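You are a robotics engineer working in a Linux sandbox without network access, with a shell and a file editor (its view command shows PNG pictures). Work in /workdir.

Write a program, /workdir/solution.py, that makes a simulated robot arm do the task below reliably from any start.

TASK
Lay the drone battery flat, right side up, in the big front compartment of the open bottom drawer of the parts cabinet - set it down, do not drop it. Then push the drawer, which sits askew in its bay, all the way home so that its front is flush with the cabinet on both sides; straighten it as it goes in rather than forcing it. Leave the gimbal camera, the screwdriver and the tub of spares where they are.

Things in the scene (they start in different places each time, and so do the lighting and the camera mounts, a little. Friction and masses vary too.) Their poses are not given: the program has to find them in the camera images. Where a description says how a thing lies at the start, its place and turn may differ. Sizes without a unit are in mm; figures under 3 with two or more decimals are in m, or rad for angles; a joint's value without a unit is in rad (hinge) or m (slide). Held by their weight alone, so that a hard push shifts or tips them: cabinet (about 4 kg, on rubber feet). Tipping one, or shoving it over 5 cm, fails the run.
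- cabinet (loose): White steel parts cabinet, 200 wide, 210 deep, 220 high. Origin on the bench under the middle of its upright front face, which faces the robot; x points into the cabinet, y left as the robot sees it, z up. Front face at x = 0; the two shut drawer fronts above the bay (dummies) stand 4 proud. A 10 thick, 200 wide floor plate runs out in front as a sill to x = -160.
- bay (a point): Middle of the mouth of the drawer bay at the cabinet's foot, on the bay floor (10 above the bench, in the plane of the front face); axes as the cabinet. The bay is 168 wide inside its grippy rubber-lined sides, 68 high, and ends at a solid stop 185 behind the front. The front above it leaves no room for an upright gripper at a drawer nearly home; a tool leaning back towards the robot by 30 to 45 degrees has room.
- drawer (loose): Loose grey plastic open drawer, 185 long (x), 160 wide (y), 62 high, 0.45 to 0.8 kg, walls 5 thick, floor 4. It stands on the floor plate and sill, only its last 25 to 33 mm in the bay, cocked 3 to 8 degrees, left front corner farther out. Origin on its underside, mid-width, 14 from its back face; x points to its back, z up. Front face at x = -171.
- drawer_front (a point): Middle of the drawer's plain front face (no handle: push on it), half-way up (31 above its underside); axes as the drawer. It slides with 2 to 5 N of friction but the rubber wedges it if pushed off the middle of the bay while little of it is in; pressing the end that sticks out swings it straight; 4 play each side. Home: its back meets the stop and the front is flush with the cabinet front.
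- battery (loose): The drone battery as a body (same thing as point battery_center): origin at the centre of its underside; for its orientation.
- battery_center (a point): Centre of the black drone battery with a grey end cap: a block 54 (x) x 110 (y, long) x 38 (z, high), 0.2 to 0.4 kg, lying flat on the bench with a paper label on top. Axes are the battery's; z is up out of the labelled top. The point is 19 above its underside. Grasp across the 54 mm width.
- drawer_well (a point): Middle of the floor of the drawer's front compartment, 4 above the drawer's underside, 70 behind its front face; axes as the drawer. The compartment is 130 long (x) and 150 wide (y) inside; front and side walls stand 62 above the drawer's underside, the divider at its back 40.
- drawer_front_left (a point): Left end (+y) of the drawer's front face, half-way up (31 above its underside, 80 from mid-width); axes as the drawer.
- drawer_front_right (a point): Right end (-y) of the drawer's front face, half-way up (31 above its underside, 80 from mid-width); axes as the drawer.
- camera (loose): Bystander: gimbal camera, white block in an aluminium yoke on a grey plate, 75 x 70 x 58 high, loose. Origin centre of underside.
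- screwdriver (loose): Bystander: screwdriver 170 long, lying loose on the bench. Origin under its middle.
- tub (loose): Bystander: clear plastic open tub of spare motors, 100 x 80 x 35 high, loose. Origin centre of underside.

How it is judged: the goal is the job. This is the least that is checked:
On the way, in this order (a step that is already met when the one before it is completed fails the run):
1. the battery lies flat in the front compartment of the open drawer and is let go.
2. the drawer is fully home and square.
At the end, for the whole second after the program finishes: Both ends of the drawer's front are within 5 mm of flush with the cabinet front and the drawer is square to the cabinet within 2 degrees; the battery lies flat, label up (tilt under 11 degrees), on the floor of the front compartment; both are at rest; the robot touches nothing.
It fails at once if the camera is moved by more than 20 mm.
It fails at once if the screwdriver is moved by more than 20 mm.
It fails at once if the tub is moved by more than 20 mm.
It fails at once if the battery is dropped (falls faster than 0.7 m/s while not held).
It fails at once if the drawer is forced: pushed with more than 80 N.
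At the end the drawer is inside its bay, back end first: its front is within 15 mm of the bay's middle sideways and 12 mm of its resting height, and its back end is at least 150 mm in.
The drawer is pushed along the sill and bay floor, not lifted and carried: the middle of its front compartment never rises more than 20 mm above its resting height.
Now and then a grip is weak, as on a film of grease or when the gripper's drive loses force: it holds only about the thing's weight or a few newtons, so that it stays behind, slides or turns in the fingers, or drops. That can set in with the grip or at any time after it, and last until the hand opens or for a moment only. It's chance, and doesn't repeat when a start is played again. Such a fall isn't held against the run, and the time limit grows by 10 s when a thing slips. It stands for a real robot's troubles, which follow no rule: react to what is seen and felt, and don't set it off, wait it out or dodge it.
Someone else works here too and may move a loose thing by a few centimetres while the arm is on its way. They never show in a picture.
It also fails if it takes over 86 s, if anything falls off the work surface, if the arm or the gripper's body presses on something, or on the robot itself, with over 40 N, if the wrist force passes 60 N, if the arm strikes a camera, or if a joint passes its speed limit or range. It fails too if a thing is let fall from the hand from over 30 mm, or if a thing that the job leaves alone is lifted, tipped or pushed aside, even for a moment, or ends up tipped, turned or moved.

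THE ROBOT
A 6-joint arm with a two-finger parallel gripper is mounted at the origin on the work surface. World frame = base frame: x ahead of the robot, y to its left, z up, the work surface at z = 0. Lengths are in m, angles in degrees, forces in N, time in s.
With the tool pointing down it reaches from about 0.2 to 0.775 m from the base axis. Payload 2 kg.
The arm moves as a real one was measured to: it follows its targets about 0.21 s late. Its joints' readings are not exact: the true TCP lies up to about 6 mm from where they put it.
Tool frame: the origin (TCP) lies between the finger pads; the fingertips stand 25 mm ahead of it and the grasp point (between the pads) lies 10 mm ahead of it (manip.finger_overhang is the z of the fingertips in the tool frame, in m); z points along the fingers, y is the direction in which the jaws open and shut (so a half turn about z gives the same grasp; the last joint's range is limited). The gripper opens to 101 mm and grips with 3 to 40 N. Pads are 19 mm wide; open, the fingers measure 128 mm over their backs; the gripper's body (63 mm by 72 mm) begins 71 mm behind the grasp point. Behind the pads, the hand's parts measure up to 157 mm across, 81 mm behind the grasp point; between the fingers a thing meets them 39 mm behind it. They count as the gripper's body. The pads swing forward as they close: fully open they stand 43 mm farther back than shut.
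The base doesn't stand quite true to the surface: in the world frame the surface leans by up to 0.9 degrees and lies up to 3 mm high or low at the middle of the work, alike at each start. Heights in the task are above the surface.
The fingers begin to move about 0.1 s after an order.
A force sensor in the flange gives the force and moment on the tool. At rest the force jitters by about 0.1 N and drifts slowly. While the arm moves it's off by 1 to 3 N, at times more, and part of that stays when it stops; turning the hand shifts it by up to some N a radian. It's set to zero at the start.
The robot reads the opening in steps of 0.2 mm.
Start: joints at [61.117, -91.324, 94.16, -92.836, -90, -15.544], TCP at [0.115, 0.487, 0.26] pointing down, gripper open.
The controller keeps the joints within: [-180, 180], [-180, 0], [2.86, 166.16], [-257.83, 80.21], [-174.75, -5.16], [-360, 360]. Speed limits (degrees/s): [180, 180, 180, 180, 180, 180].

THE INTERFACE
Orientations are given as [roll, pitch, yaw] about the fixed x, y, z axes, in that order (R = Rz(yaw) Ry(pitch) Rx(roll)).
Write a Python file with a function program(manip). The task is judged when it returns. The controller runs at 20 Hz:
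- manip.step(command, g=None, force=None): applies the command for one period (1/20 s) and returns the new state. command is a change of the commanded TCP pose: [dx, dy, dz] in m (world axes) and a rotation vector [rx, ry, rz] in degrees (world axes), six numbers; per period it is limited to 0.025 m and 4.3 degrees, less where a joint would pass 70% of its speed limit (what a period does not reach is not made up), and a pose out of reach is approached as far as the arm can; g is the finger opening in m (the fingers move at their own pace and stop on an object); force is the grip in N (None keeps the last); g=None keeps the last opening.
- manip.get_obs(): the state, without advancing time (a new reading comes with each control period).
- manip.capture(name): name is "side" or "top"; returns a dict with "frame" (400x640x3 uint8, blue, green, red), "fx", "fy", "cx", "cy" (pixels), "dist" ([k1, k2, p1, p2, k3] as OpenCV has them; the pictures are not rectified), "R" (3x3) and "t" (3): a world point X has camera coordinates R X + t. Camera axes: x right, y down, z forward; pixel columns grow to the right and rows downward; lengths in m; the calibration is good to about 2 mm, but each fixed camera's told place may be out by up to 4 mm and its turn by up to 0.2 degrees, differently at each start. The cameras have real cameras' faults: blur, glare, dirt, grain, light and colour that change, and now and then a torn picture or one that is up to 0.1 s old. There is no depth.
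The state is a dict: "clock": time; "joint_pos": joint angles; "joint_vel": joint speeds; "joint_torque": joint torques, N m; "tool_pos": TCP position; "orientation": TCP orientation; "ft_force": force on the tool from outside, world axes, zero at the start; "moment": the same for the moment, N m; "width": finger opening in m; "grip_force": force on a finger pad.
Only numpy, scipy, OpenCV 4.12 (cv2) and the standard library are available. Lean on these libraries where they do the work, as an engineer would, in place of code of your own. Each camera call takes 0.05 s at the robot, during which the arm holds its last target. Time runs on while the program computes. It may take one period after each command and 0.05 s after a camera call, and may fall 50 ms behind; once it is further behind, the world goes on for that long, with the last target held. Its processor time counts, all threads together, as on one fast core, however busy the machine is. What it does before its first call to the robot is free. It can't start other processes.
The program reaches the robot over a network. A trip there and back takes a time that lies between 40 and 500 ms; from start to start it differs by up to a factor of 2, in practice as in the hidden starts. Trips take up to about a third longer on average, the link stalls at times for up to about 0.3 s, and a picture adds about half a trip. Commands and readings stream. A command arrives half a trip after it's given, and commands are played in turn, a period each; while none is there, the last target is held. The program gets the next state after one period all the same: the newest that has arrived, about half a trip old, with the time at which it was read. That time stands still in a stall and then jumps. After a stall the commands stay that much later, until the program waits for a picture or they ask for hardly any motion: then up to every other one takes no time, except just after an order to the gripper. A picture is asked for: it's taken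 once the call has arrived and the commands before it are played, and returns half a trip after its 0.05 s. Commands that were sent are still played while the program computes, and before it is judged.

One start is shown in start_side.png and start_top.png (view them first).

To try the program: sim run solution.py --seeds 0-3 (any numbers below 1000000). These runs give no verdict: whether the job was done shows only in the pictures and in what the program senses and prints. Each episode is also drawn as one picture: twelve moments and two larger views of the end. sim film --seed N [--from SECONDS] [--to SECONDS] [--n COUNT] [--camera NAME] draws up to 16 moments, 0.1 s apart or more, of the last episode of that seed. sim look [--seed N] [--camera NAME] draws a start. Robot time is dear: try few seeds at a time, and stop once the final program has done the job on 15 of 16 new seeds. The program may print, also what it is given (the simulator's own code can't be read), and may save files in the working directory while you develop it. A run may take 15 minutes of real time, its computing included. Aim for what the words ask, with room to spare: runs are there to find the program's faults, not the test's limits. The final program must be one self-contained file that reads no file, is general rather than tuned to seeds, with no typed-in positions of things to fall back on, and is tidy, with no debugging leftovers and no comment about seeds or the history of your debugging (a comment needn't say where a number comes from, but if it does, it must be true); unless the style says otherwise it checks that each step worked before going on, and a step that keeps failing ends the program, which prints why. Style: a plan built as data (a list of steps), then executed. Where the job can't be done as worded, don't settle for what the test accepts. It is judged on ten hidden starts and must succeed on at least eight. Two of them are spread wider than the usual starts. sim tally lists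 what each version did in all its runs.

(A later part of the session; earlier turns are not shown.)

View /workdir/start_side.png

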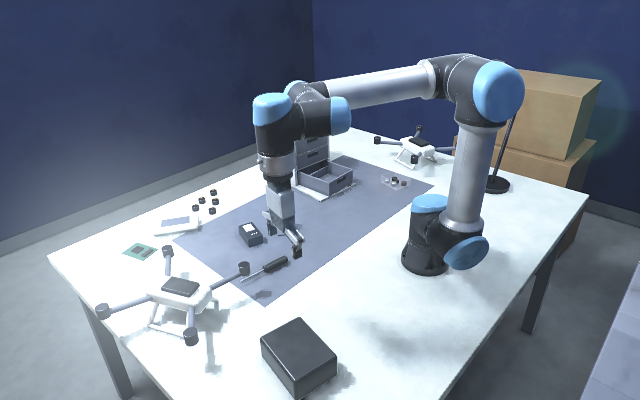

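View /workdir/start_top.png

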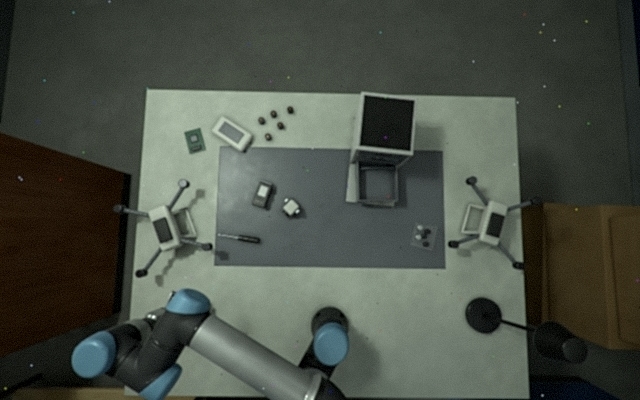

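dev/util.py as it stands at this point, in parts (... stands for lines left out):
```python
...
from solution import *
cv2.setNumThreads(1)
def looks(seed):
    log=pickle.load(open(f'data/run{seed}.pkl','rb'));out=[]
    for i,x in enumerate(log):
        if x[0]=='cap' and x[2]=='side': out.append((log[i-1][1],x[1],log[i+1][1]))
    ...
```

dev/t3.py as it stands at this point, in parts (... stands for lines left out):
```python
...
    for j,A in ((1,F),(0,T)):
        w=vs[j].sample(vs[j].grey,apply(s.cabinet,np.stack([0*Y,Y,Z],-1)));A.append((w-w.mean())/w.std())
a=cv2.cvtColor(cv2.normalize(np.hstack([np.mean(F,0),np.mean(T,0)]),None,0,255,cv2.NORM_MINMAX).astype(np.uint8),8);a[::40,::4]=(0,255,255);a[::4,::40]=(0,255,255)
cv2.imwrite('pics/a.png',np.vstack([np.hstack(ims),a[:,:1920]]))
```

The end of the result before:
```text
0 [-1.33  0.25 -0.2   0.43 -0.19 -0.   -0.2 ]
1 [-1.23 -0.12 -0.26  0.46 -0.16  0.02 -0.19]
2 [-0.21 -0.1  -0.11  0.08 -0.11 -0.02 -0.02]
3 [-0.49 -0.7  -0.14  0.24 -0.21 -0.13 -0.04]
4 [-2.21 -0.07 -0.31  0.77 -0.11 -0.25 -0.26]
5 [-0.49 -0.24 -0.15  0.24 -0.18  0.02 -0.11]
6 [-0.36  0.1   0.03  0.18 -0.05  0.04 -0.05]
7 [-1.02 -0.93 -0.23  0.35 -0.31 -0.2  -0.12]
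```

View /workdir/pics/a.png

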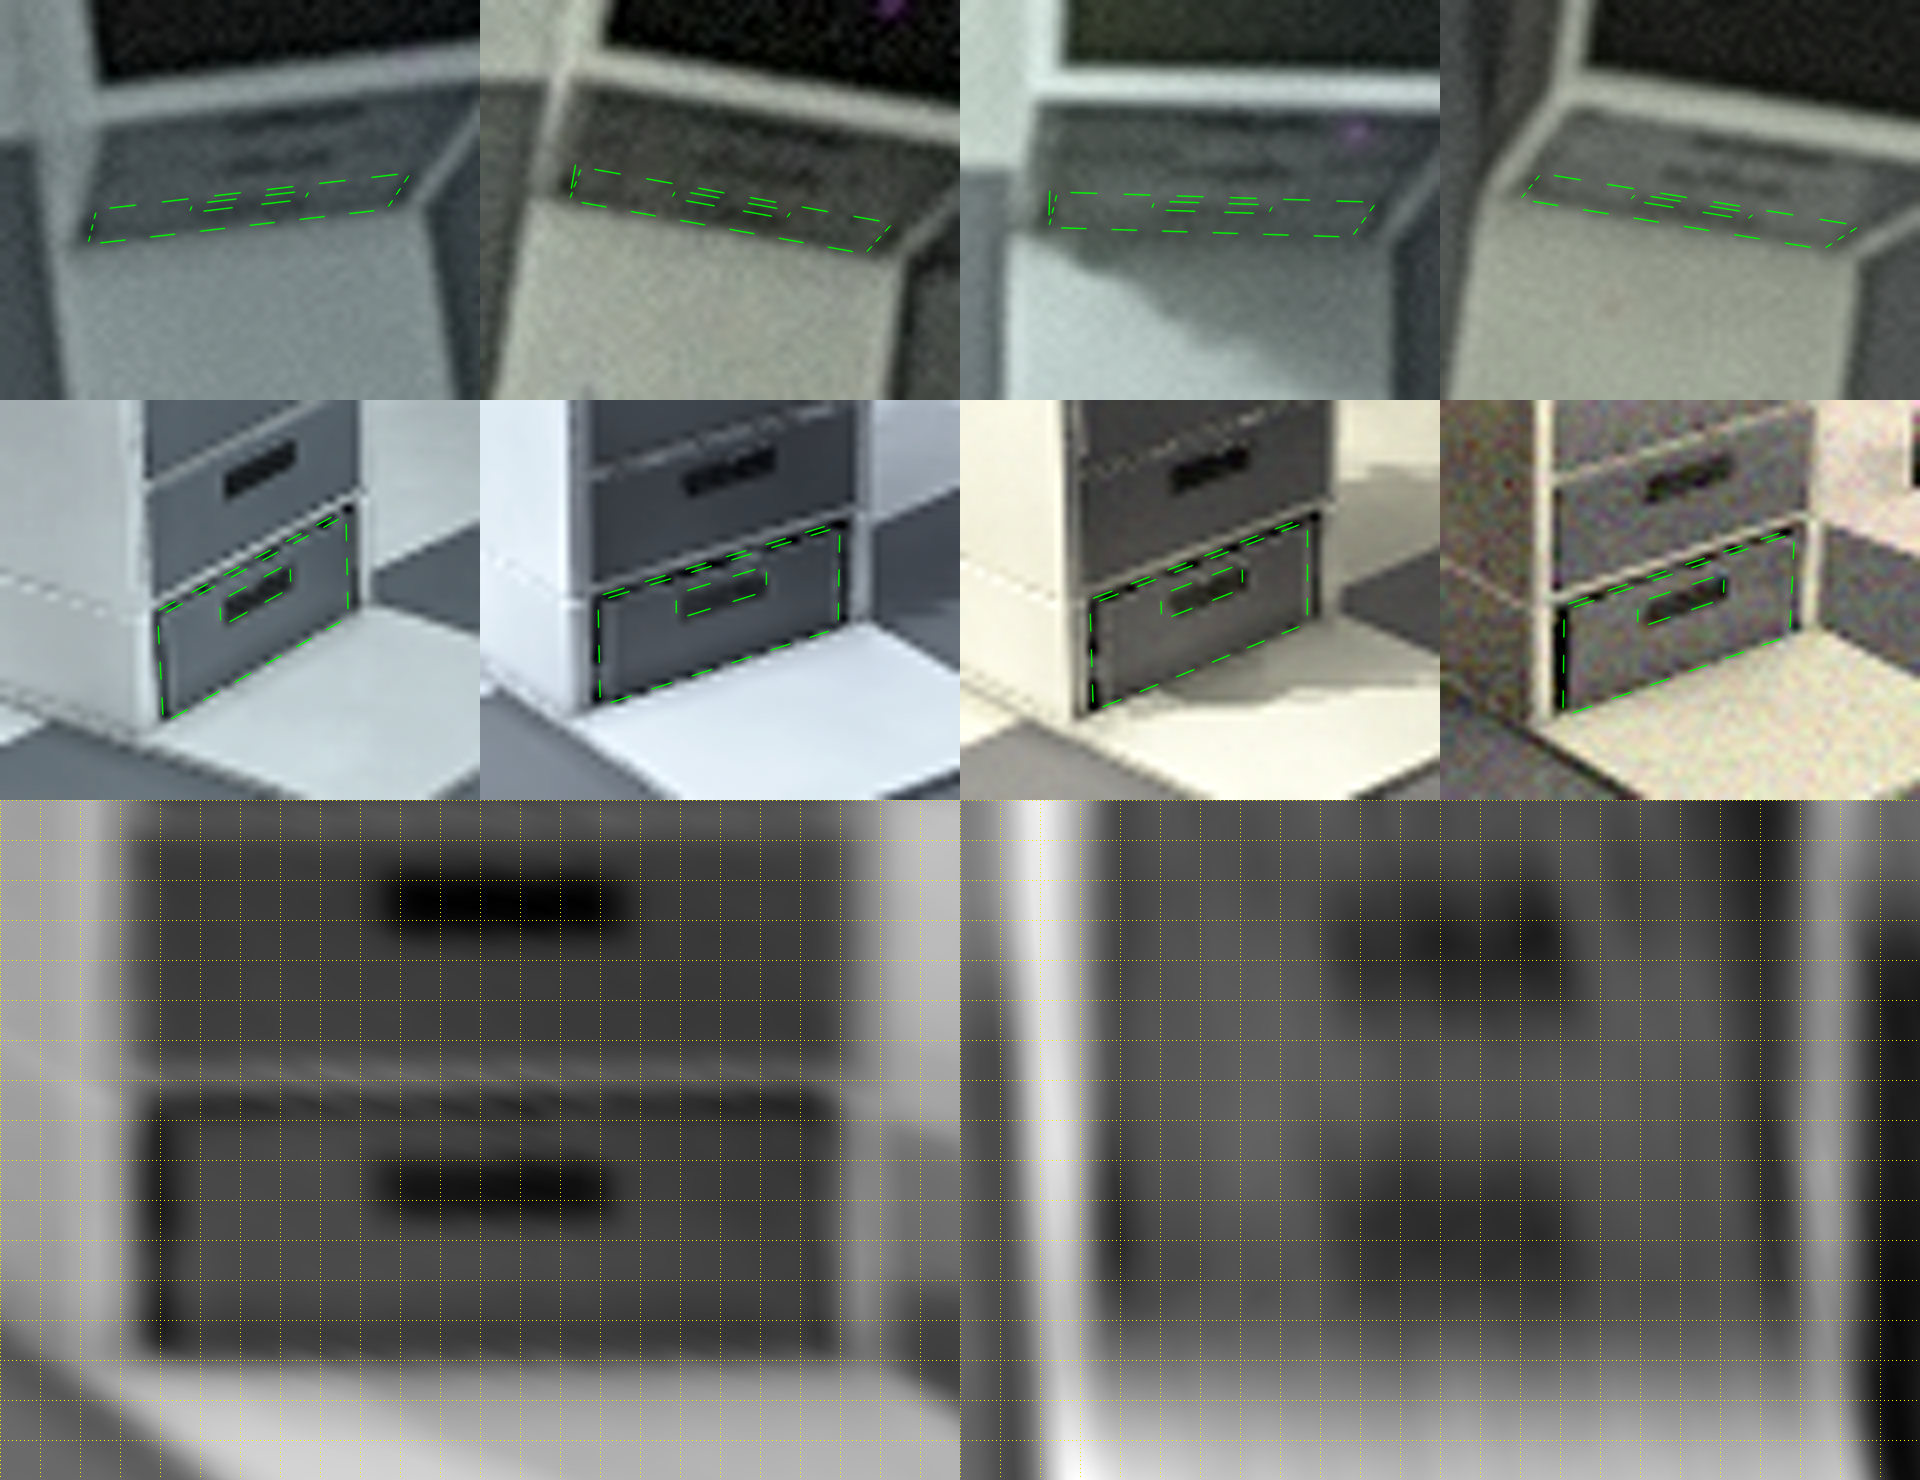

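```bash
cd /workdir; cat > dev/t4.py <<'E'
from util import *
quiet()
ims=[]
for seed in map(int,sys.argv[1:]):
    L=looks(seed);s=Scene();vs=views(L[0]);s.find_cabinet(vs);s.track_drawer(vs);f0=s.front.copy()
    log=pickle.load(open(f'data/run{seed}.pkl','rb'));st=[x[1] for x in log if x[0]=='step']
    def edge(o):
        T=relative(s.cabinet,tool_pose(o));E=apply(T,np.array([[.0095,0,fingertip(.07)],[-.0095,0,fingertip(.07)]]));return E[E[:,0].argmax()]*1e3
    push=[o for o in st if tool_pose(o)[2,2]>-.98 and o['tool_pos'][2]<.08]
    first=next(o for o in push if o['grip_force']>.3)
    e=edge(first);yaw=yaw_of(f0);x0=e[0]+(e[1]+48.5-f0[1,3]*1e3)*np.tan(yaw)
    near=[o for o in push if edge(o)[0]>-16];b=near[0]['grip_force'];stop=next(o for o in near if o['grip_force']>b+1)
    xs=edge(stop)[0]
    print(seed,'vision',P(f0),'touch',round(x0,1),'stop',round(xs,1),'travel',round(x0-xs,1))
    l=next(l for l in L if l[2]['grip_force']>.3 and abs(l[2]['width']-.07)<.003);vs=views(l,s.cabinet_shift);xe=edge(l[2])[0];s.track_drawer(vs,xe/1e3)
    print('    mid: tips-stop',round(xe-xs,1),'vision',P(s.front))
    ims.append(np.vstack([draw(v,l[j]['frame'],[(Match(DRAWER,v,s.drawer,s.fixtures),s.drawer,(0,255,0))],around(v,s.well[:3,3],76,64),6) for j,v in enumerate(vs)]))
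cv2.imwrite('pics/a.png',np.hstack(ims[-4:]))
E
OMP_NUM_THREADS=1 python3 dev/t4.py 0 1 2 3 4; python3 dev/show.py 4
```

View /workdir/pics/a.png

View /workdir/pics/f.png

```text
0 vision [-155.9, -17.5, 10.0, 5.9] touch -157.6 stop -3.3 travel -154.3
    mid: tips-stop -118.7 vision [-124.5, 0.8, 10.0, -0.4]
1 vision [-158.8, -14.9, 10.0, 5.3] touch -156.4 stop 1.5 travel -157.9
    mid: tips-stop -134.5 vision [-139.6, -3.7, 10.0, 1.2]
2 vision [-156.2, -10.6, 10.0, 3.8] touch -161.0 stop -6.1 travel -155.0
    mid: tips-stop -128.3 vision [-132.6, -2.6, 10.0, 0.8]
3 vision [-161.5, -11.7, 10.0, 3.5] touch -161.4 stop -2.5 travel -159.0
    mid: tips-stop -132.9 vision [-135.5, -2.2, 10.0, 0.5]
4 vision [-160.1, -12.3, 10.0, 3.2] touch -152.8 stop 3.9 travel -156.7
    mid: tips-stop -142.6 vision [-147.7, -2.2, 10.0, 0.8]
```

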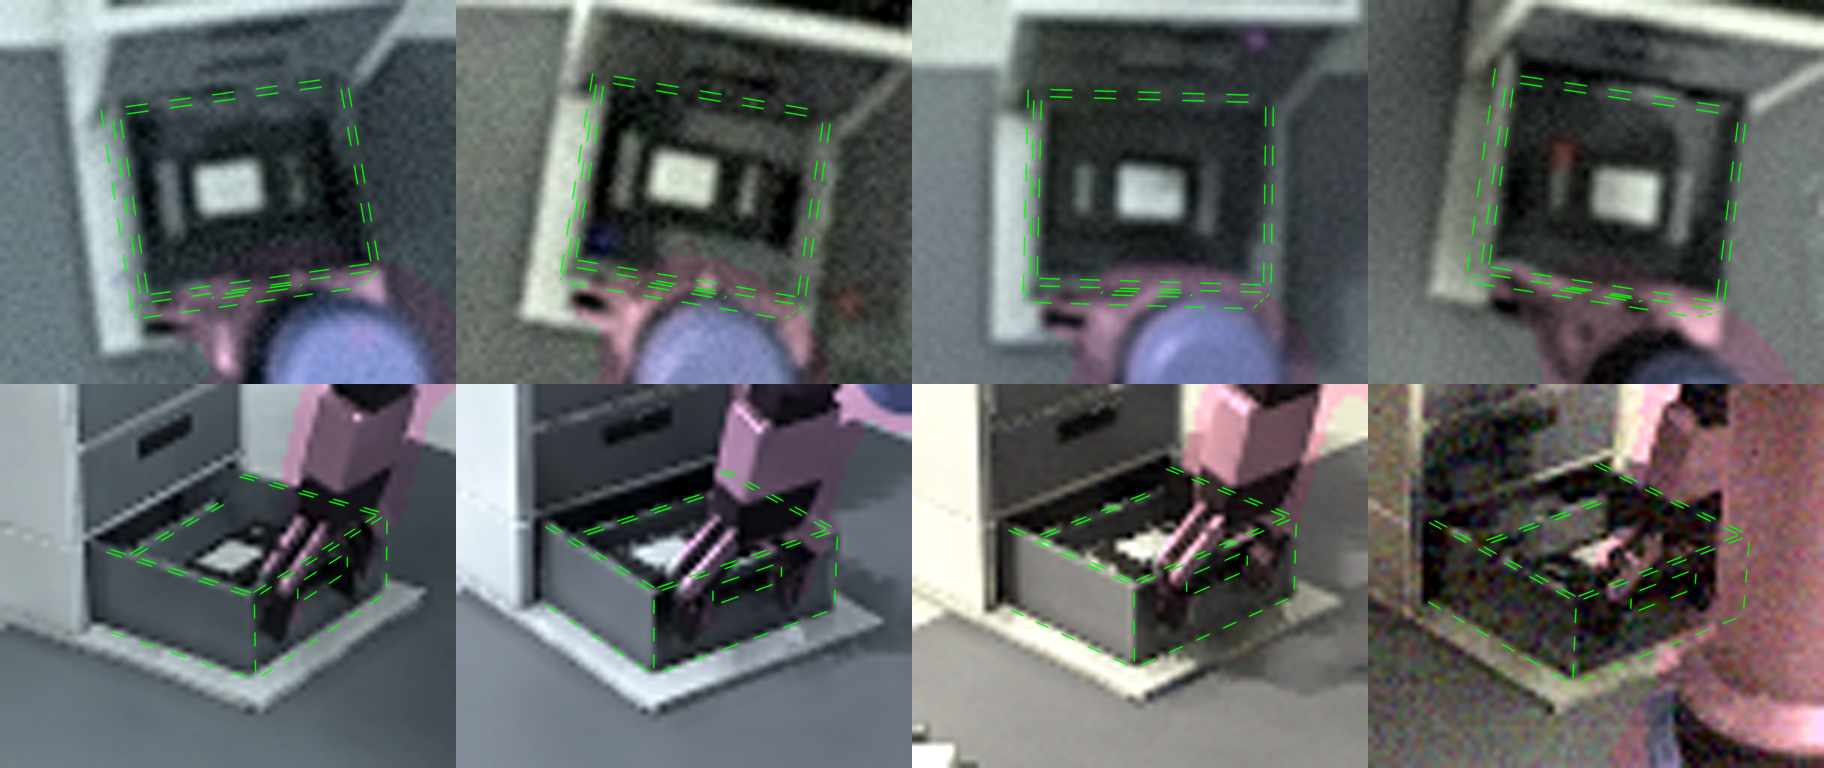

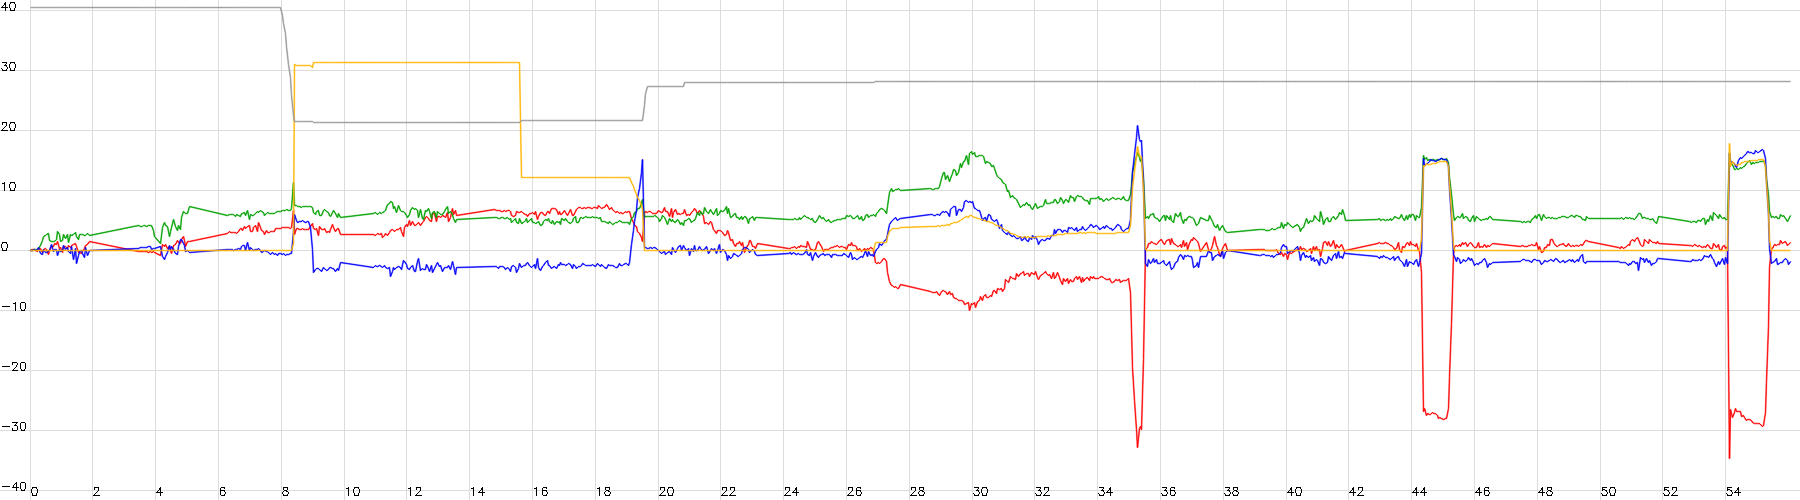

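```bash
cd /workdir; python3 - <<'E'
s=open('solution.py').read()
def rep(a,b):
    global s
    assert s.count(a)==1,(s.count(a),a)
    s=s.replace(a,b)
def between(a,b,new):
    global s
    i=s.index(a);j=s.index(b,i);s=s[:i]+new+s[j:]

rep("HOVER = 0.095\n","HOVER = 0.06                        # of the TCP above its place in the grasp\n")
rep("# Heights of the TCP, and the push.\n","# The motions.\n")
rep("CARRY = 0.135\nPUSH_HEIGHT = 47 * MM\n","CARRY = 0.135                       # TCP height at which the battery clears the drawer\nPUSH_HEIGHT = 47 * MM\n")
rep("BIND_FORCE = 20\n","BIND_FORCE = 18\nNEARLY_SHUT = -30 * MM              # x of the drawer's front in the cabinet's frame\n")
rep("LOOKOUT = frame(0.26, -0.05, 0.31, 30 * DEG, roll=np.pi)","LOOKOUT = frame(0.26, -0.05, 0.31, roll=np.pi)")
rep('''def tool_pose(state):''','''def tool_angles(pose):
    """Yaw, pitch and roll of a tool that points more or less down, roll being near pi."""
    return Rotation.from_matrix(pose[:3, :3] * [1, -1, -1]).as_euler("ZYX") + [0, 0, np.pi]


def tool_pose(state):''')
rep('''# Origin at its centre. The grey''','''# What shows of the drawer when it is nearly shut.
SHUT_DRAWER = Shape(
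    [(-1, -171, (-80, 80), (0, 62), DARK, "z-"),
     *2 * [(-1, -171, (-30, 30), (36, 51), DARK)]],
    boxes=DRAWER.boxes / MM)

# Origin at its centre. The grey''')
rep("(-1, -171, (-30, 30), (37, 52), DARK)]","(-1, -171, (-30, 30), (36, 51), DARK)]")
rep('''def maximise(''','''def convincing(matches, pose):
    """Whether a fit of the battery holds as a whole, and in each view that sees enough of it."""
    totals, lengths = np.hstack([match(pose[None]) for match in matches])
    return quality(matches, pose) > 1.05 and (totals > 0.7 * lengths)[lengths > 70].all()


def maximise(''')
between("    def track_drawer(","    def find_gimbal(",'''    def track_drawer(self, views):
        """Fit the drawer near where it is thought to be, with its back in the bay."""
        def front(x, front_y, back_y):
            return frame(x, front_y, SILL, np.arcsin((back_y - front_y) / DRAWER_LENGTH))

        def score(dx, front_y, back_y):
            poses = self.cabinet @ front(expected + dx, front_y, back_y) @ frame(x=-DRAWER_FRONT)
            return evidence(matches, poses) - 2 * (back_y / MM) ** 2 - 1e3 * (expected + dx > 2 * MM)

        expected = self.front[0, 3]
        matches = self.matches(SHUT_DRAWER if expected > NEARLY_SHUT else DRAWER, views, self.drawer)
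        inside = max(DRAWER_LENGTH + expected, 30 * MM)
        swing = min(8 * MM * DRAWER_LENGTH / inside - 4 * MM, 36 * MM)
        fits = []
        for reach, effort in ((14 * MM, 3), (50 * MM, 6)):
            fits.append(maximise(score, [reach, swing, 4 * MM], effort))
            dx, front_y, back_y = max(fits, key=lambda fit: score(*fit))
            self.front = front(expected + dx, front_y, back_y)
            if quality(matches, self.drawer) > 0.7:
                break
        DBG("drw", self.drawer, matches, P(self.front), len(fits))
        require(quality(matches, self.drawer) > 0.45, "the drawer is not where it should be")

    def battery_guesses(self, views, height, count, allowed):
        """Level poses, either way round, for each likely label at that height."""
        for label in spot(views, height, rectangle(15, 19), rectangle(27, 47, -16),
                          np.arange(0, 360, 30) * DEG, count, allowed):
            label = at_height(label, height - BATTERY_HALF[2])
            rough = sweep(self.matches(BATTERY, views, label), label, 8 * MM, 4 * MM,
                          np.arange(0, 360, 10) * DEG, frame(y=-LABEL_OFFSET))
            yield rough
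            yield rough @ frame(y=2 * LABEL_OFFSET, yaw=np.pi)

    def flat_fits(self, views):
        """(matches, pose) for a battery flat on the bench or on the drawer's floor."""
        def on_bench(points):
            x, y, _ = np.moveaxis(apply(np.linalg.inv(self.cabinet), points), -1, 0)
            return (np.linalg.norm(points, axis=-1) < 0.82) & ((x < -0.17) | (abs(y) > 0.11))

        def in_drawer(points):
            return (abs(apply(np.linalg.inv(self.well), points)[..., :2]) < WELL_HALF).all(-1)

        for floor, count, allowed in ((0, 4, on_bench), (SILL + DRAWER_FLOOR, 1, in_drawer)):
            for guess in self.battery_guesses(views, floor + 2 * BATTERY_HALF[2], count, allowed):
                matches = self.matches(BATTERY, views, guess)
                yield matches, refine(matches, guess, 6 * MM, 10 * DEG)

    def leaning_fits(self, views):
        """(matches, pose) for a fallen battery that leans on the drawer or the sill."""
        def near_drawer(points):
            x, y, _ = np.moveaxis(apply(np.linalg.inv(self.well), points), -1, 0)
            return (abs(y) < 0.17) & (x > -0.15) & (x < 0.09)

        def moved(up, dx, dy, yaw, pitch, roll):
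            slide = np.multiply.outer(sight, up)
            turn = label @ frame(yaw=yaw, pitch=pitch, roll=roll) @ np.linalg.inv(label)
            return frame(slide[0] + dx, slide[1] + dy, slide[2]) @ turn @ pose

        for pose in self.battery_guesses(views[:1], 65 * MM, 2, near_drawer):
            for scale in (1, 0.35):
                label = pose @ frame(y=LABEL_OFFSET, z=BATTERY_HALF[2])
                sight = views[0].eye - label[:3, 3]
                matches = self.matches(BATTERY, views, pose)
                spans = scale * np.array([0.03, 8 * MM, 8 * MM, 20 * DEG, 30 * DEG, 50 * DEG])
                pose = moved(*maximise(lambda *step: evidence(matches, moved(*step)), spans, 5))
            yield matches, pose

    def find_battery(self, views):
        for search in (self.flat_fits, self.leaning_fits):
            fits = list(search(views))
            if not fits:
                continue
            matches, pose = max(fits, key=lambda fit: evidence(*fit))
            pose = refine(matches, pose, 4 * MM, 4 * DEG, align=1.5)
            DBG("bat", pose, matches, [int(evidence(*f)) for f in fits], tilt_of(pose) / DEG)
            if convincing(matches, pose):
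                self.battery, self.battery_shift = pose, views[-1].shift.copy()
                return
            views[-1].shift = self.cabinet_shift.copy()
        raise StepFailed("the battery is not in sight with its label up")

    def track_battery(self, views, reach):
        matches = self.matches(BATTERY, views, self.battery)
        pose = relocate(matches, self.battery, reach, 30 * DEG)
        DBG("bat", pose, matches)
        require(convincing(matches, pose), "the battery is not lying where it should")
        self.battery = pose

''')
rep('''        return min(shape.gap(pose, spheres) for shape, pose in things)
''','''        above_bench = (spheres[:, 2] - spheres[:, 3]).min()
        return min(above_bench, *(shape.gap(pose, spheres) for shape, pose in things))
''')
rep('''    def room_for(self, spheres):
''','''    def room_for(self, spheres):
        """The least distance from the spheres to the bench and the things other than the battery."""
''')
between("        start = self.pose\n        slide","    def rise(",'''        start = np.r_[self.pose[:3, 3], tool_angles(self.pose)]
        way = np.r_[goal[:3, 3], tool_angles(goal)] - start
        cruise = max(np.linalg.norm(way[:3]) / speed, np.linalg.norm(way[3:]) / TURN_RATE)
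        ramp = np.hanning(10 if speed > 0.05 else 4)[1:-1]
        pace = np.convolve(np.ones(int(cruise / PERIOD) + 1), ramp)
        for share in np.cumsum(pace) / pace.sum():
            self.step(frame(*(start + share * way)))
            watch()

''')
between("    def nearest(","# ------------------------------------------------------------------- steps","\n")
s=s.replace("View(side, self.state, side_shift)]\n\n\n\n","View(side, self.state, side_shift)]\n\n\n")
between("class Job:","def P(p)",'''class Job:
    """The steps of the plan, and the ways to back out of them."""

    def __init__(self, manip):
        self.arm = Arm(manip)
        self.scene = Scene()
        self.grasp = None           # tool in the battery's frame, as planned
        self.opening = None
        self.picked_at = None       # tool pose of the last grasp
        self.in_hand = None         # battery in the tool's frame, as last known
        self.bay = None             # cabinet pose that the push is laid out in
        self.tips = None            # commanded (x, y) of the fingertips' leading edge in that frame
        self.home = None            # their x when the drawer is home
        self.free_force = None      # force reading before they meet the drawer

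    def stowed(self):
        return self.scene.battery_stowed()

    def nearly_shut(self):
        return self.scene.front[0, 3] > NEARLY_SHUT

    def travel(self, goal, **options):
        """Move, passing in front of the cabinet if either end of the way is beside it."""
        cabinet = self.scene.cabinet
        for end in () if cabinet is None else (self.arm.pose, goal):
            x, y, z = relative(cabinet, end)[:3, 3]
            if x > -0.1 and abs(y) > 0.1:
                corner = end.copy()
                corner[:, 3] = cabinet @ (-0.12, np.clip(y, -0.26, 0.26), z, 1)
                self.arm.move(corner, **options)
        self.arm.move(goal, **options)

    def look_at_drawer(self):
        views = self.arm.look(self.scene.cabinet_shift)
        self.scene.track_cabinet(views)
        self.scene.track_drawer(views)
        return views

    def stay(self):
        self.arm.wait(0.2)

    def go_up(self):
        self.arm.rise(CARRY)

    # Fetching the battery.

    def survey(self):
        arm, scene = self.arm, self.scene
        self.travel(LOOKOUT, speed=0.38)
        views = arm.look(scene.cabinet_shift)
        arm.settle()
        scene.find_cabinet(views)
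        scene.track_drawer(views)
        scene.find_battery(views)
        scene.find_gimbal(views)

    def plan_grasp(self):
        """Choose the jaws' way round that needs least turning, and the widest safe opening."""
        battery = self.scene.battery
        self.grasp = min(GRASP, GRASP @ frame(yaw=np.pi),
                         key=lambda grasp: abs(yaw_of(battery @ grasp) - yaw_of(self.arm.pose)))
        rooms = [self.scene.room_for(hand_spheres(battery @ self.grasp, width)) for width in OPENINGS]
        DBG("rooms", None, None, np.round(np.array(rooms) * 1e3))
        require(max(rooms) > 0, "there is no room for the fingers round the battery")
        self.opening = OPENINGS[np.argmax(np.minimum(rooms, 12 * MM))]

    def reach(self):
        """Hover over the battery and look again, following it if it has been moved."""
        arm, scene = self.arm, self.scene
        for go in (self.travel, arm.move, arm.move):
            aimed = scene.battery
            self.plan_grasp()
            arm.fingers(self.opening, FIRM_GRIP)
            standoff = HOVER + fingertip(self.opening) - fingertip(OPENINGS[0])
            go(aimed @ self.grasp @ frame(z=-standoff), speed=0.35)
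            scene.track_battery(arm.look(scene.battery_shift), 66 * MM)
            if np.linalg.norm(relative(aimed, scene.battery)[:3, 3]) < 8 * MM:
                return
        raise StepFailed("the battery keeps moving")

    def grip(self):
        arm = self.arm
        self.picked_at = self.scene.battery @ self.grasp
        self.in_hand = np.linalg.inv(self.grasp)
        arm.move(self.picked_at, speed=0.12)
        arm.settle()
        arm.fingers(0.0, FIRM_GRIP)
        firm = arm.wait(2.0, lambda: self.holding() and arm.state["grip_force"] > 0.7 * FIRM_GRIP)
        arm.wait(0.15)
        DBG("grip", None, None, arm.state["width"], arm.state["grip_force"])
        self.check_hold()
        require(firm, "the grip is weak")

    def holding(self):
        return abs(self.arm.state["width"] - BATTERY_WIDTH) < 5 * MM

    def check_hold(self):
        require(self.holding(), "the battery is not between the fingers")

    def slipped(self, views):
        """Whether the views show the battery slid or turned between the pads; notes how."""
        def score(y, z, roll, x):
            return evidence(matches, held @ frame(x, y, z, roll=roll))

        self.check_hold()
        held = self.arm.pose @ self.in_hand
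        matches = self.scene.matches(BATTERY, views, held)
        near = maximise(score, [5 * MM, 4 * MM, 5 * DEG, 4 * MM])
        far = maximise(score, [20 * MM, 25 * MM, 70 * DEG, 4 * MM], effort=6)
        DBG("slip", held @ frame(near[3], *near[:2], roll=near[2]), matches, np.round(near * [1e3, 1e3, 1 / DEG, 1e3], 1), int(score(*near)), np.round(far * [1e3, 1e3, 1 / DEG, 1e3], 1), int(score(*far)))
        if score(*far) < 1.35 * score(*near) + 20:
            return False
        self.in_hand = self.in_hand @ frame(0, *far[:2], roll=far[2])
        return True

    def lift(self):
        arm = self.arm
        arm.rise(CARRY, speed=0.13, watch=self.check_hold)
        if tilt_of(self.scene.battery) > DEG:
            arm.move(frame(*arm.pose[:3, 3], yaw_of(arm.pose), roll=np.pi), watch=self.check_hold)
        require(not self.slipped(arm.look(self.scene.battery_shift)),
                "the battery has slipped between the pads")

    def place_pose(self):
        """Tool pose that stands the battery in the front compartment.

        The cap goes to the left, where the side camera sees the label past the fingers.
        """
        return self.scene.well @ frame(x=3 * MM) @ self.grasp @ frame(x=-self.in_hand[0, 3])

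    def carry(self):
        """Bring the battery over the drawer, short of the cabinet, and look at both."""
        staging = at_height(self.place_pose(), CARRY)
        staging[:3, 3] -= 22 * MM * self.scene.cabinet[:3, 0]
        self.travel(staging, speed=0.22, watch=self.check_hold)
        if self.slipped(self.look_at_drawer()):
            require(tilt_of(self.arm.pose @ self.in_hand) < 35 * DEG,
                    "the battery has turned between the pads")

    def lower(self, rest):
        """Lower the battery until it is felt to stand; rest is the tool pose expected then.

        The grip is light, so that a battery that hangs askew or lands early yields in it.
        """
        def load():
            return arm.force[2] - hanging

        def check_way():
            self.check_hold()
            require(load() < 8 or arm.state["tool_pos"][2] < rest[2, 3] + 35 * MM,
                    "the battery caught on something on the way down")

        arm = self.arm
        arm.move(at_height(rest, arm.pose[2, 3]), speed=0.1, watch=self.check_hold)
        hanging = arm.force[2]
        arm.fingers(0.0, LIGHT_GRIP)
        arm.move(frame(z=8 * MM) @ rest, speed=0.06, watch=check_way)
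        touch = min(arm.tare()[2] - hanging + 2.5, 8)
        felt = arm.creep([0, 0, -1], 17 * MM, 4 * MM, lambda: load() > touch or not self.holding())
        DBG("down", None, None, felt, touch, (arm.state["tool_pos"] - rest[:3, 3])[2] * 1e3, arm.state["grip_force"])
        self.check_hold()
        require(felt or load() > touch - 1.5, "the battery did not come to stand")

    def release(self, width):
        arm = self.arm
        arm.fingers(width, LIGHT_GRIP)
        require(arm.wait(2.0, lambda: arm.state["width"] > width - 3 * MM), "the fingers did not open")
        arm.rise(CARRY, speed=0.18)

    def set_down(self):
        self.lower(self.place_pose())
        self.release(OPENINGS[-1])
        self.scene.battery = self.scene.well

    def let_go(self):
        """Back out of a grasp that has not left the bench."""
        self.release(self.opening)

    def put_back(self):
        """Back out of a carry: return the battery to where it lay, if it is still in the hand."""
        arm = self.arm
        arm.rise(CARRY, speed=0.13)
        arm.settle()
        if self.holding():
            above = at_height(self.picked_at, arm.pose[2, 3])
            if not np.allclose(above, arm.pose, atol=MM):
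                self.travel(above, speed=0.22, watch=self.check_hold)
            self.lower(self.picked_at)
            self.release(OPENINGS[-1])

    # Shutting the drawer.

    def pusher(self, x, y, z=PUSH_HEIGHT):
        """Tool pose with the leading edge of the fingertips at a place in the bay's frame.

        The tool leans back to clear the cabinet as it nears it; farther out it stands more
        upright, which keeps the wrist away from the robot's shoulder.
        """
        lean = np.interp(x, [-0.12, -0.02], [16 * DEG, 35 * DEG])
        edge = frame(x, y, z, pitch=-lean, roll=np.pi)
        return self.bay @ edge @ frame(x=-FINGER_HALF_THICKNESS, z=-fingertip(PUSH_WIDTH))

    def stand_by(self):
        """Bring the fingertips down in front of the drawer, unless they are there."""
        self.bay = self.scene.cabinet
        if self.arm.pose[2, 3] > 2 * PUSH_HEIGHT:
            x, y = self.scene.front[:2, 3]
            self.arm.fingers(PUSH_WIDTH, FIRM_GRIP)
            self.arm.move(self.pusher(x - 45 * MM, y, CARRY - 15 * MM))
            self.arm.move(self.pusher(x - 40 * MM, y), speed=0.15)

    def check_stowed(self):
        self.stand_by()
        self.scene.track_battery(self.look_at_drawer(), 24 * MM)
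        DBG("stowed", None, None, P(relative(self.scene.well, self.scene.battery)))
        require(self.stowed(), "the battery does not lie flat in the front compartment")

    def resistance(self):
        """The force of the fingertips on the drawer, in the bay's frame."""
        return self.bay[:3, :3].T @ (self.free_force - self.arm.force)

    def advance(self, distance, speed, sideways=0.0, until=lambda: False):
        """Push along the bay, yielding to side forces; says whether until() came true."""
        count = max(int(np.ceil(distance / speed / PERIOD)), 0)
        for _ in range(count):
            if until():
                return True
            force = self.resistance()[:2]
            require(np.linalg.norm(force) < BIND_FORCE, "the drawer is binding")
            give = np.interp(force[1], [-6, -2, 2, 6], [5 * MM, 0, 0, -5 * MM]) * PERIOD
            self.tips += (distance / count, sideways / count + give)
            self.arm.step(self.pusher(*self.tips))
        return until()

    def feel_front(self):
        """Touch the end of the drawer's front that sticks out, to learn how far home is."""
        def touching():
            return arm.state["grip_force"] > 0.4 or self.resistance()[0] > 3.5

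        arm, front = self.arm, self.scene.front
        self.stand_by()
        yaw = yaw_of(front)
        aside = np.clip(yaw / (3 * DEG), -1, 1) * 10 * MM
        touch = front[0, 3] - (PUSH_WIDTH / 2 + 14 * MM + abs(aside)) * abs(np.tan(yaw))
        self.tips = np.array([touch - 11 * MM, front[1, 3] + aside])
        arm.move(self.pusher(*self.tips), speed=0.06)
        self.free_force = arm.tare()
        found = self.advance(28 * MM, 3 * MM if self.nearly_shut() else 9 * MM, until=touching)
        require(found, "the fingertips did not meet the drawer")
        lag = (arm.pose[:3, 3] - arm.state["tool_pos"]) @ self.bay[:3, 0]
        self.home = self.tips[0] - lag - touch
        DBG("home at", None, None, self.home * 1e3)

    def straighten(self):
        """Press on that end until both fingertips bear, steering the front to the bay's middle."""
        off_middle = self.scene.front[1, 3]
        self.advance(6 * MM + abs(off_middle), 14 * MM, sideways=-off_middle)
        self.scene.front = frame(self.tips[0] - self.home, 0, SILL)
        self.look_at_drawer()
        require(abs(yaw_of(self.scene.front)) < 2.2 * DEG, "the drawer is still askew")

    def push_home(self):
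        """Push the drawer in, ever more slowly, until the stop is felt."""
        def stopped():
            return self.resistance()[0] > sliding + 6

        def to_go():
            return self.home - self.tips[0]

        self.advance(to_go() - 15 * MM, 28 * MM)
        sliding = np.clip(self.resistance()[0], 2, 8)
        felt = (self.advance(to_go() - 6 * MM, 6 * MM, until=stopped)
                or self.advance(to_go() + 10 * MM, 1.5 * MM, until=stopped))
        DBG("home", None, None, felt, self.resistance(), sliding, to_go() * 1e3)
        require(felt, "the drawer did not meet its stop")

    def withdraw(self):
        """Take the hand off the drawer and out of the way, and look at the drawer."""
        arm, scene = self.arm, self.scene
        x, y = self.tips
        if self.home is not None:
            scene.front[0, 3] = np.clip(x - self.home, scene.front[0, 3], 0)
        arm.move(self.pusher(x - 25 * MM, y), speed=0.05)
        arm.move(self.pusher(min(x - 40 * MM, -0.12), y, CARRY))
        arm.move(LOOKOUT)
        self.look_at_drawer()

    def check_flush(self):
        self.withdraw()
        ends = apply(self.scene.front, np.array([[0, 0.08, 0], [0, -0.08, 0]]))[:, 0]
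        DBG("ends", None, None, ends * 1e3)
        require(ends.min() > -4 * MM, "the drawer's front is not flush")


# -------------------------------------------------------------------- plan

Step = namedtuple("Step", "name action back_out resume_at skip_if", defaults=[lambda job: False])

PLAN = [
    Step("survey", Job.survey, Job.stay, "survey"),
    Step("reach over the battery", Job.reach, Job.go_up, "survey", Job.stowed),
    Step("grip it", Job.grip, Job.let_go, "survey", Job.stowed),
    Step("lift it", Job.lift, Job.put_back, "survey", Job.stowed),
    Step("carry it to the drawer", Job.carry, Job.put_back, "survey", Job.stowed),
    Step("set it down", Job.set_down, Job.put_back, "survey", Job.stowed),
    Step("check how it lies", Job.check_stowed, Job.go_up, "survey"),
    Step("touch the drawer", Job.feel_front, Job.withdraw, "touch the drawer"),
    Step("straighten it", Job.straighten, Job.withdraw, "touch the drawer", Job.nearly_shut),
    Step("push it home", Job.push_home, Job.withdraw, "touch the drawer"),
    Step("check that it is flush", Job.check_flush, Job.stay, "touch the drawer"),
]
TRIES = 3


def program(manip):
    job = Job(manip)
    names = [step.name for step in PLAN]
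    failures = Counter()
    index = 0
    while index < len(PLAN):
        step = PLAN[index]
        index += 1
        if step.skip_if(job):
            continue
        print(f"{job.arm.state['clock']:5.1f} s: {step.name}")
        try:
            step.action(job)
        except StepFailed as failure:
            print(f"         failed: {failure}")
            failures[step.name] += 1
            try:
                step.back_out(job)
            except StepFailed as trouble:
                print(f"         while backing out: {trouble}")
                job.go_up()
            if failures[step.name] == TRIES:
                print(f"Giving up: '{step.name}' failed {TRIES} times, last because {failure}.")
                return
            index = names.index(step.resume_at)
    print("Done: the battery lies in the drawer and the drawer is home.")


''')
open('solution.py','w').write(s)
E
cat > dev/t5.py <<'E'
from util import *
for seed in range(5):
    L=looks(seed);s=Scene();d=S.DBG;quiet();vs=views(L[0]);s.find_cabinet(vs);S.DBG=d
    for l in L:
        if (l[2]['tool_pos'][2]>.3 and l is not L[0]) or (seed==0 and l is L[-1]):
            vs=views(l,s.cabinet_shift);quiet();s.track_cabinet(vs);S.DBG=d;s.front=frame(0,0,SILL);print(seed,end='');s.track_drawer(vs)
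E
OMP_NUM_THREADS=1 python3 dev/t5.py; dev/run.sh 4-7
```

```text
0            drw [827.8, -94.1, 10.0, -10.1] [(1.28, 102), (2.49, 95)] [-2.5, -0.8, 10.0, 0.3] 1
1            drw [842.6, -110.4, 10.0, 5.2] [(1.37, 100), (2.32, 79)] [-2.5, 1.2, 10.0, -0.5] 1
1            drw [842.5, -110.1, 10.0, 5.2] [(1.38, 100), (2.32, 79)] [-2.6, 1.6, 10.0, -0.5] 1
1            drw [842.2, -110.3, 10.0, 5.3] [(1.36, 100), (2.32, 79)] [-2.9, 1.3, 10.0, -0.5] 1
2            drw [819.9, -158.4, 10.0, -9.3] [(1.52, 100), (2.32, 91)] [-3.7, 0.7, 10.0, -0.2] 1
3            drw [863.3, -112.6, 10.0, -0.4] [(0.77, 101), (2.17, 84)] [-4.4, -0.4, 10.0, 0.2] 1
4            drw [733.7, -274.9, 10.0, -8.6] [(1.27, 102), (2.41, 87)] [-2.3, -1.7, 10.0, 0.4] 1
seed 4: ran (44.8 s, 1.97 s of it while the program computed)
  peaks (forces smoothed over 0.04 s; joint_speed as a share of its limit): {'wrist_N': 24.74, 'joint_speed': 0.52}
  printed:
      0.0 s: survey
                cab [566.8, -248.2, 0.0, -8.8] [(2.17, 604), (2.4, 493)] [-1.391  0.243]
                drw [576.7, -252.5, 10.0, -5.7] [(0.63, 417), (1.24, 318)] [-160.3, -11.9, 10.0, 3.1] 1
                bat [388.3, 231.2, 19.0, -129.3] [(1.89, 213), (1.84, 256)] [839, 646, 78, 62, 287, 245, 287, 214, 71, 73] 0.0
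      2.7 s: reach over the battery
                rooms [51. 35. 27. 22.]
                bat [389.0, 230.1, 19.0, -129.9] [(1.39, 53), (1.85, 256)]
      6.0 s: grip it
                grip 0.053 30.86
      8.5 s: lift it
                slip [390.5, 226.1, 116.1, -129.9] [(1.12, 47), (2.02, 210)] [ 3.7 -2.9  2.3  2.1] 513 [ 4.  -3.1  2.1  1.9] 513
     10.7 s: carry it to the drawer
                cab [567.3, -248.7, 0.0, -8.9] [(2.16, 531), (2.49, 428)]
                drw [578.1, -250.3, 10.0, -5.7] [(0.8, 183), (1.48, 204)] [-159.8, -9.7, 10.0, 3.3] 1
                slip [454.5, -234.0, 115.0, -5.7] [(0.45, 16), (2.27, 88)] [ 5.  -4.  -5.  -3.4] 236 [ 9.9 -3.7 -1.4 -4. ] 269
     14.4 s: set it down
                down True 2.878 3.957 11.42
     20.5 s: check how it lies
                cab [566.6, -247.1, 0.0, -9.2] [(2.2, 594), (2.33, 482)]
                drw [577.7, -249.0, 10.0, -6.8] [(0.49, 430), (1.22, 212)] [-159.6, -7.4, 10.0, 2.4] 1
                bat [477.2, -232.8, 33.0, -4.5] [(1.76, 215), (1.66, 128)]
                stowed [-0.6, 4.3, 0.0, 2.2]
     24.1 s: touch the drawer
                home at 5.825
     28.1 s: straighten it
                cab [566.8, -247.2, 0.0, -9.3] [(2.21, 577), (2.37, 483)]
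                drw [589.7, -250.4, 10.0, -9.0] [(0.67, 260), (1.11, 196)] [-147.9, -0.2, 10.0, 0.2] 1
     30.1 s: push it home
                home True [11.562 -1.531 -7.186] 5.524 1.215
     39.6 s: check that it is flush
                cab [567.1, -247.9, 0.0, -8.9] [(2.2, 613), (2.39, 492)]
                drw [733.7, -274.3, 10.0, -8.4] [(1.23, 102), (2.39, 87)] [-2.3, -1.9, 10.0, 0.6] 1
                ends [-3.032 -1.494]
    Done: the battery lies in the drawer and the drawer is home.
    REC 43482
seed 5: ran (49.34 s, 1.93 s of it while the program computed)
  peaks (forces smoothed over 0.04 s; joint_speed as a share of its limit): {'wrist_N': 26.76, 'joint_speed': 0.52}
  printed:
      0.0 s: survey
                cab [651.5, -164.4, 0.0, -6.0] [(2.52, 604), (2.29, 494)] [-0.685 -0.752]
                drw [662.1, -164.3, 10.0, -2.1] [(0.72, 413), (1.16, 331)] [-160.1, -10.2, 10.0, 3.8] 1
                bat [659.7, 200.3, 19.0, -30.5] [(1.46, 241), (1.72, 199)] [678, 527, 7, 2, 30, 3, 87, 57, 67, 72] 0.0
      3.0 s: reach over the battery
                rooms [51. 35. 27. 22.]
                bat [659.9, 200.6, 19.0, -30.4] [(0.0, 0), (1.74, 199)]
      7.4 s: grip it
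                grip 0.053 34.856
     10.1 s: lift it
                slip [656.4, 200.7, 119.7, -30.4] [(0.0, 0), (2.0, 148)] [-1.6  0.7 -0.7 -3.1] 297 [-1.6  0.7 -0.7 -3.5] 298
     12.6 s: carry it to the drawer
                cab [651.5, -164.5, 0.0, -5.9] [(2.7, 456), (2.35, 441)]
                drw [660.0, -165.6, 10.0, -2.6] [(0.84, 162), (1.16, 318)] [-162.2, -10.0, 10.0, 3.3] 1
                slip [540.9, -153.4, 118.0, -2.1] [(0.12, 6), (1.94, 107)] [ 4.9 -1.  -1.2 -1.5] 218 [ 8.   0.9 -0.5 -4. ] 224
     16.8 s: set it down
                down True 3.038 1.25 11.823
     23.9 s: check how it lies
                cab [651.5, -164.5, 0.0, -5.9] [(2.57, 585), (2.27, 491)]
                drw [660.5, -164.1, 10.0, -2.7] [(0.75, 432), (1.12, 255)] [-161.8, -8.5, 10.0, 3.3] 1
                bat [561.5, -158.3, 33.0, -1.8] [(1.67, 213), (1.59, 138)]
                stowed [1.8, 1.2, 0.0, 0.8]
     27.9 s: touch the drawer
                home at 3.386
     31.8 s: straighten it
                cab [651.8, -164.4, 0.0, -6.0] [(2.57, 576), (2.33, 494)]
                drw [674.9, -167.0, 10.0, -5.0] [(0.98, 258), (1.44, 226)] [-147.7, -3.3, 10.0, 1.1] 1
     34.2 s: push it home
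                home True [12.785 -1.849 -7.875] 6.733 1.364
     43.7 s: check that it is flush
                cab [652.1, -164.6, 0.0, -6.0] [(2.56, 614), (2.3, 494)]
                drw [819.7, -182.7, 10.0, -5.5] [(1.34, 101), (2.34, 87)] [-2.4, -1.8, 10.0, 0.4] 1
                ends [-3.012 -1.797]
    Done: the battery lies in the drawer and the drawer is home.
    REC 40030
seed 6: ran (74.55 s, 2.01 s of it while the program computed)
  peaks (forces smoothed over 0.04 s; joint_speed as a share of its limit): {'wrist_N': 33.45, 'joint_speed': 0.5}
  printed:
      0.0 s: survey
                cab [622.3, -196.0, 0.0, -3.9] [(2.1, 607), (2.54, 498)] [-0.37  -1.904]
                drw [633.1, -197.1, 10.0, 0.4] [(0.45, 417), (1.1, 333)] [-159.6, -13.3, 10.0, 4.3] 1
                bat [611.3, 277.4, 19.0, -6.5] [(1.71, 243), (2.19, 214)] [870, 694, 81, 59, 17, 17, 94, 45, 153, 147] 0.0
      2.9 s: reach over the battery
                rooms [51. 35. 27. 22.]
                bat [612.1, 277.1, 19.0, -7.4] [(0.0, 0), (2.27, 214)]
      7.2 s: grip it
                grip 0.053 32.912
      9.9 s: lift it
                slip [612.6, 275.0, 115.8, -7.4] [(0.0, 0), (2.1, 149)] [-2.  -3.1 -2.   0.8] 314 [-3.6 -4.6 -2.7  3.2] 315
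     12.0 s: carry it to the drawer
                cab [622.5, -196.5, 0.0, -4.1] [(2.06, 519), (2.61, 448)]
                drw [631.7, -195.9, 10.0, -1.0] [(0.59, 173), (1.19, 322)] [-161.6, -8.1, 10.0, 3.2] 1
                slip [509.4, -191.3, 116.4, 0.4] [(0.45, 10), (2.47, 110)] [ 5.  -2.6 -2.9 -3.7] 308 [ 5.2 -2.4 -2.7 -3.9] 309
     16.3 s: set it down
                down True 2.92 1.365 10.973
     23.4 s: check how it lies
                cab [622.1, -196.3, 0.0, -4.0] [(2.12, 588), (2.39, 493)]
                drw [636.0, -195.4, 10.0, -0.2] [(0.68, 430), (1.26, 271)] [-156.9, -9.4, 10.0, 3.8] 1
                bat [532.7, -192.1, 33.0, -0.7] [(1.84, 215), (1.39, 138)]
                stowed [-2.3, 2.8, 0.0, -0.5]
     27.2 s: touch the drawer
                home at 3.187
     31.0 s: straighten it
                cab [622.0, -196.0, 0.0, -4.1] [(2.15, 578), (2.54, 497)]
                drw [648.4, -196.8, 10.0, -4.5] [(0.36, 269), (1.65, 217)] [-144.5, 2.2, 10.0, -0.4] 1
     33.2 s: push it home
                home True [10.007 -2.114 -9.358] 3.761 2.112
     41.9 s: check that it is flush
                cab [623.3, -196.8, 0.0, -3.9] [(2.01, 617), (2.57, 498)]
                drw [790.5, -208.3, 10.0, -3.0] [(1.05, 102), (2.45, 84)] [-3.4, -2.9, 10.0, 0.9] 1
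                ends [-4.641 -2.126]
             failed: the drawer's front is not flush
     46.0 s: touch the drawer
                home at 2.927
     55.2 s: push it home
                home True [ 8.52  -0.93  -4.732] 2.0 2.481
     55.4 s: check that it is flush
                cab [623.2, -196.5, 0.0, -4.0] [(2.01, 617), (2.57, 498)]
                drw [790.6, -208.4, 10.0, -3.2] [(0.97, 102), (2.45, 84)] [-3.2, -2.7, 10.0, 0.8] 1
                ends [-4.287 -2.047]
             failed: the drawer's front is not flush
     59.4 s: touch the drawer
                home at 3.036
     68.7 s: push it home
                home True [14.57  -3.361 -7.68 ] 8.0 1.98
     68.9 s: check that it is flush
                cab [623.5, -196.4, 0.0, -4.1] [(2.04, 617), (2.55, 498)]
                drw [790.3, -208.4, 10.0, -2.9] [(1.0, 102), (2.44, 84)] [-3.8, -3.6, 10.0, 1.1] 1
                ends [-5.335 -2.175]
             failed: the drawer's front is not flush
    Giving up: 'check that it is flush' failed 3 times, last because the drawer's front is not flush.
    REC 22944
seed 7: ran (81.2 s, 2.73 s of it while the program computed)
  peaks (forces smoothed over 0.04 s; joint_speed as a share of its limit): {'wrist_N': 31.4, 'joint_speed': 0.52}
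  printed:
      0.0 s: survey
                cab [628.9, -203.3, 0.0, -7.0] [(2.02, 614), (2.29, 496)] [-1.448 -0.903]
                drw [638.5, -205.2, 10.0, -0.9] [(0.81, 420), (1.27, 331)] [-160.3, -19.0, 10.0, 6.2] 1
                bat [484.3, 159.0, 19.0, 161.7] [(1.77, 213), (1.56, 247)] [760, 597, 291, 235, 123, 107, 114, 76, 71, 74] 0.0
      2.7 s: reach over the battery
                rooms [51. 35. 27. 22.]
                bat [484.0, 159.4, 19.0, 164.7] [(0.08, 2), (1.56, 248)]
      5.9 s: grip it
                grip 0.054 27.157
      8.4 s: lift it
             failed: the battery is not between the fingers
     10.3 s: survey
                cab [628.8, -203.6, 0.0, -6.9] [(2.01, 604), (2.28, 495)] [-1.539 -0.897]
                drw [638.4, -205.2, 10.0, -0.7] [(0.8, 440), (1.27, 336)] [-160.2, -19.1, 10.0, 6.2] 1
                bat [475.4, 160.8, 19.0, 166.0] [(1.78, 213), (1.45, 249)] [736, 579, 285, 228, 125, 102, 50, 38, 61, 71] 0.0
     12.9 s: reach over the battery
                rooms [51. 35. 27. 22.]
                bat [476.3, 160.1, 19.0, 169.0] [(0.26, 7), (1.46, 249)]
     16.0 s: grip it
                grip 0.054 26.856
     18.5 s: lift it
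                slip [478.6, 158.5, 115.2, 169.0] [(0.08, 5), (1.44, 177)] [ 1.2 -3.7 -0.2 -2.6] 262 [ 1.9 -4.8  0.3 -3.4] 262
     20.6 s: carry it to the drawer
                cab [628.7, -203.5, 0.0, -7.0] [(1.95, 490), (2.31, 443)]
                drw [637.1, -203.5, 10.0, -0.6] [(0.67, 173), (1.31, 299)] [-161.6, -18.0, 10.0, 6.4] 1
                slip [515.0, -196.6, 116.8, -0.7] [(0.12, 4), (1.65, 107)] [ 4.8 -2.1 -1.2 -3.7] 186 [ 5.1 -1.8 -1.2 -3.9] 186
     24.6 s: set it down
                down True 2.911 5.707 9.886
     30.2 s: check how it lies
                cab [628.8, -203.6, 0.0, -6.9] [(2.01, 604), (2.26, 488)]
                drw [637.4, -203.7, 10.0, -0.4] [(0.78, 440), (1.22, 256)] [-161.3, -18.4, 10.0, 6.5] 1
                bat [539.3, -201.7, 33.0, 1.6] [(1.68, 217), (1.41, 136)]
                stowed [2.8, 1.2, 0.0, 2.0]
     33.6 s: touch the drawer
                home at 3.161
     37.3 s: straighten it
                cab [628.8, -203.5, 0.0, -6.8] [(2.0, 587), (2.35, 492)]
                drw [655.6, -207.2, 10.0, -7.1] [(0.53, 251), (1.49, 214)] [-143.9, 0.4, 10.0, -0.3] 1
     40.0 s: push it home
                home True [11.753 -1.627 -8.17 ] 5.034 3.159
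     48.0 s: check that it is flush
                cab [629.4, -203.6, 0.0, -6.9] [(2.0, 624), (2.29, 495)]
                drw [795.2, -224.1, 10.0, -6.3] [(0.62, 103), (1.94, 87)] [-3.9, -2.4, 10.0, 0.6] 1
                ends [-4.755 -3.019]
             failed: the drawer's front is not flush
     52.0 s: touch the drawer
                home at 2.897
     61.3 s: push it home
                home True [ 9.186 -0.507 -4.915] 2.0 2.392
     61.4 s: check that it is flush
                cab [629.7, -204.0, 0.0, -6.7] [(2.0, 624), (2.3, 495)]
                drw [792.3, -223.2, 10.0, -6.9] [(0.58, 103), (1.86, 87)] [-7.3, 0.3, 10.0, -0.1] 1
                ends [-7.184 -7.468]
             failed: the drawer's front is not flush
     65.5 s: touch the drawer
                home at 5.575
     75.5 s: push it home
                home True [ 8.434 -0.577 -4.223] 2.0 5.85
     75.6 s: check that it is flush
                cab [629.7, -204.0, 0.0, -6.7] [(2.0, 624), (2.29, 495)]
                drw [792.3, -223.3, 10.0, -6.9] [(0.64, 103), (1.85, 87)] [-7.3, 0.2, 10.0, -0.1] 1
                ends [-7.158 -7.461]
             failed: the drawer's front is not flush
    Giving up: 'check that it is flush' failed 3 times, last because the drawer's front is not flush.
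    REC 41725
seed 4 drawn, picture: /workdir/pics/film_20_4.png
seed 5 drawn, picture: /workdir/pics/film_20_5.png
seed 6 drawn, picture: /workdir/pics/film_20_6.png
seed 7 drawn, picture: /workdir/pics/film_20_7.png
4 run
```

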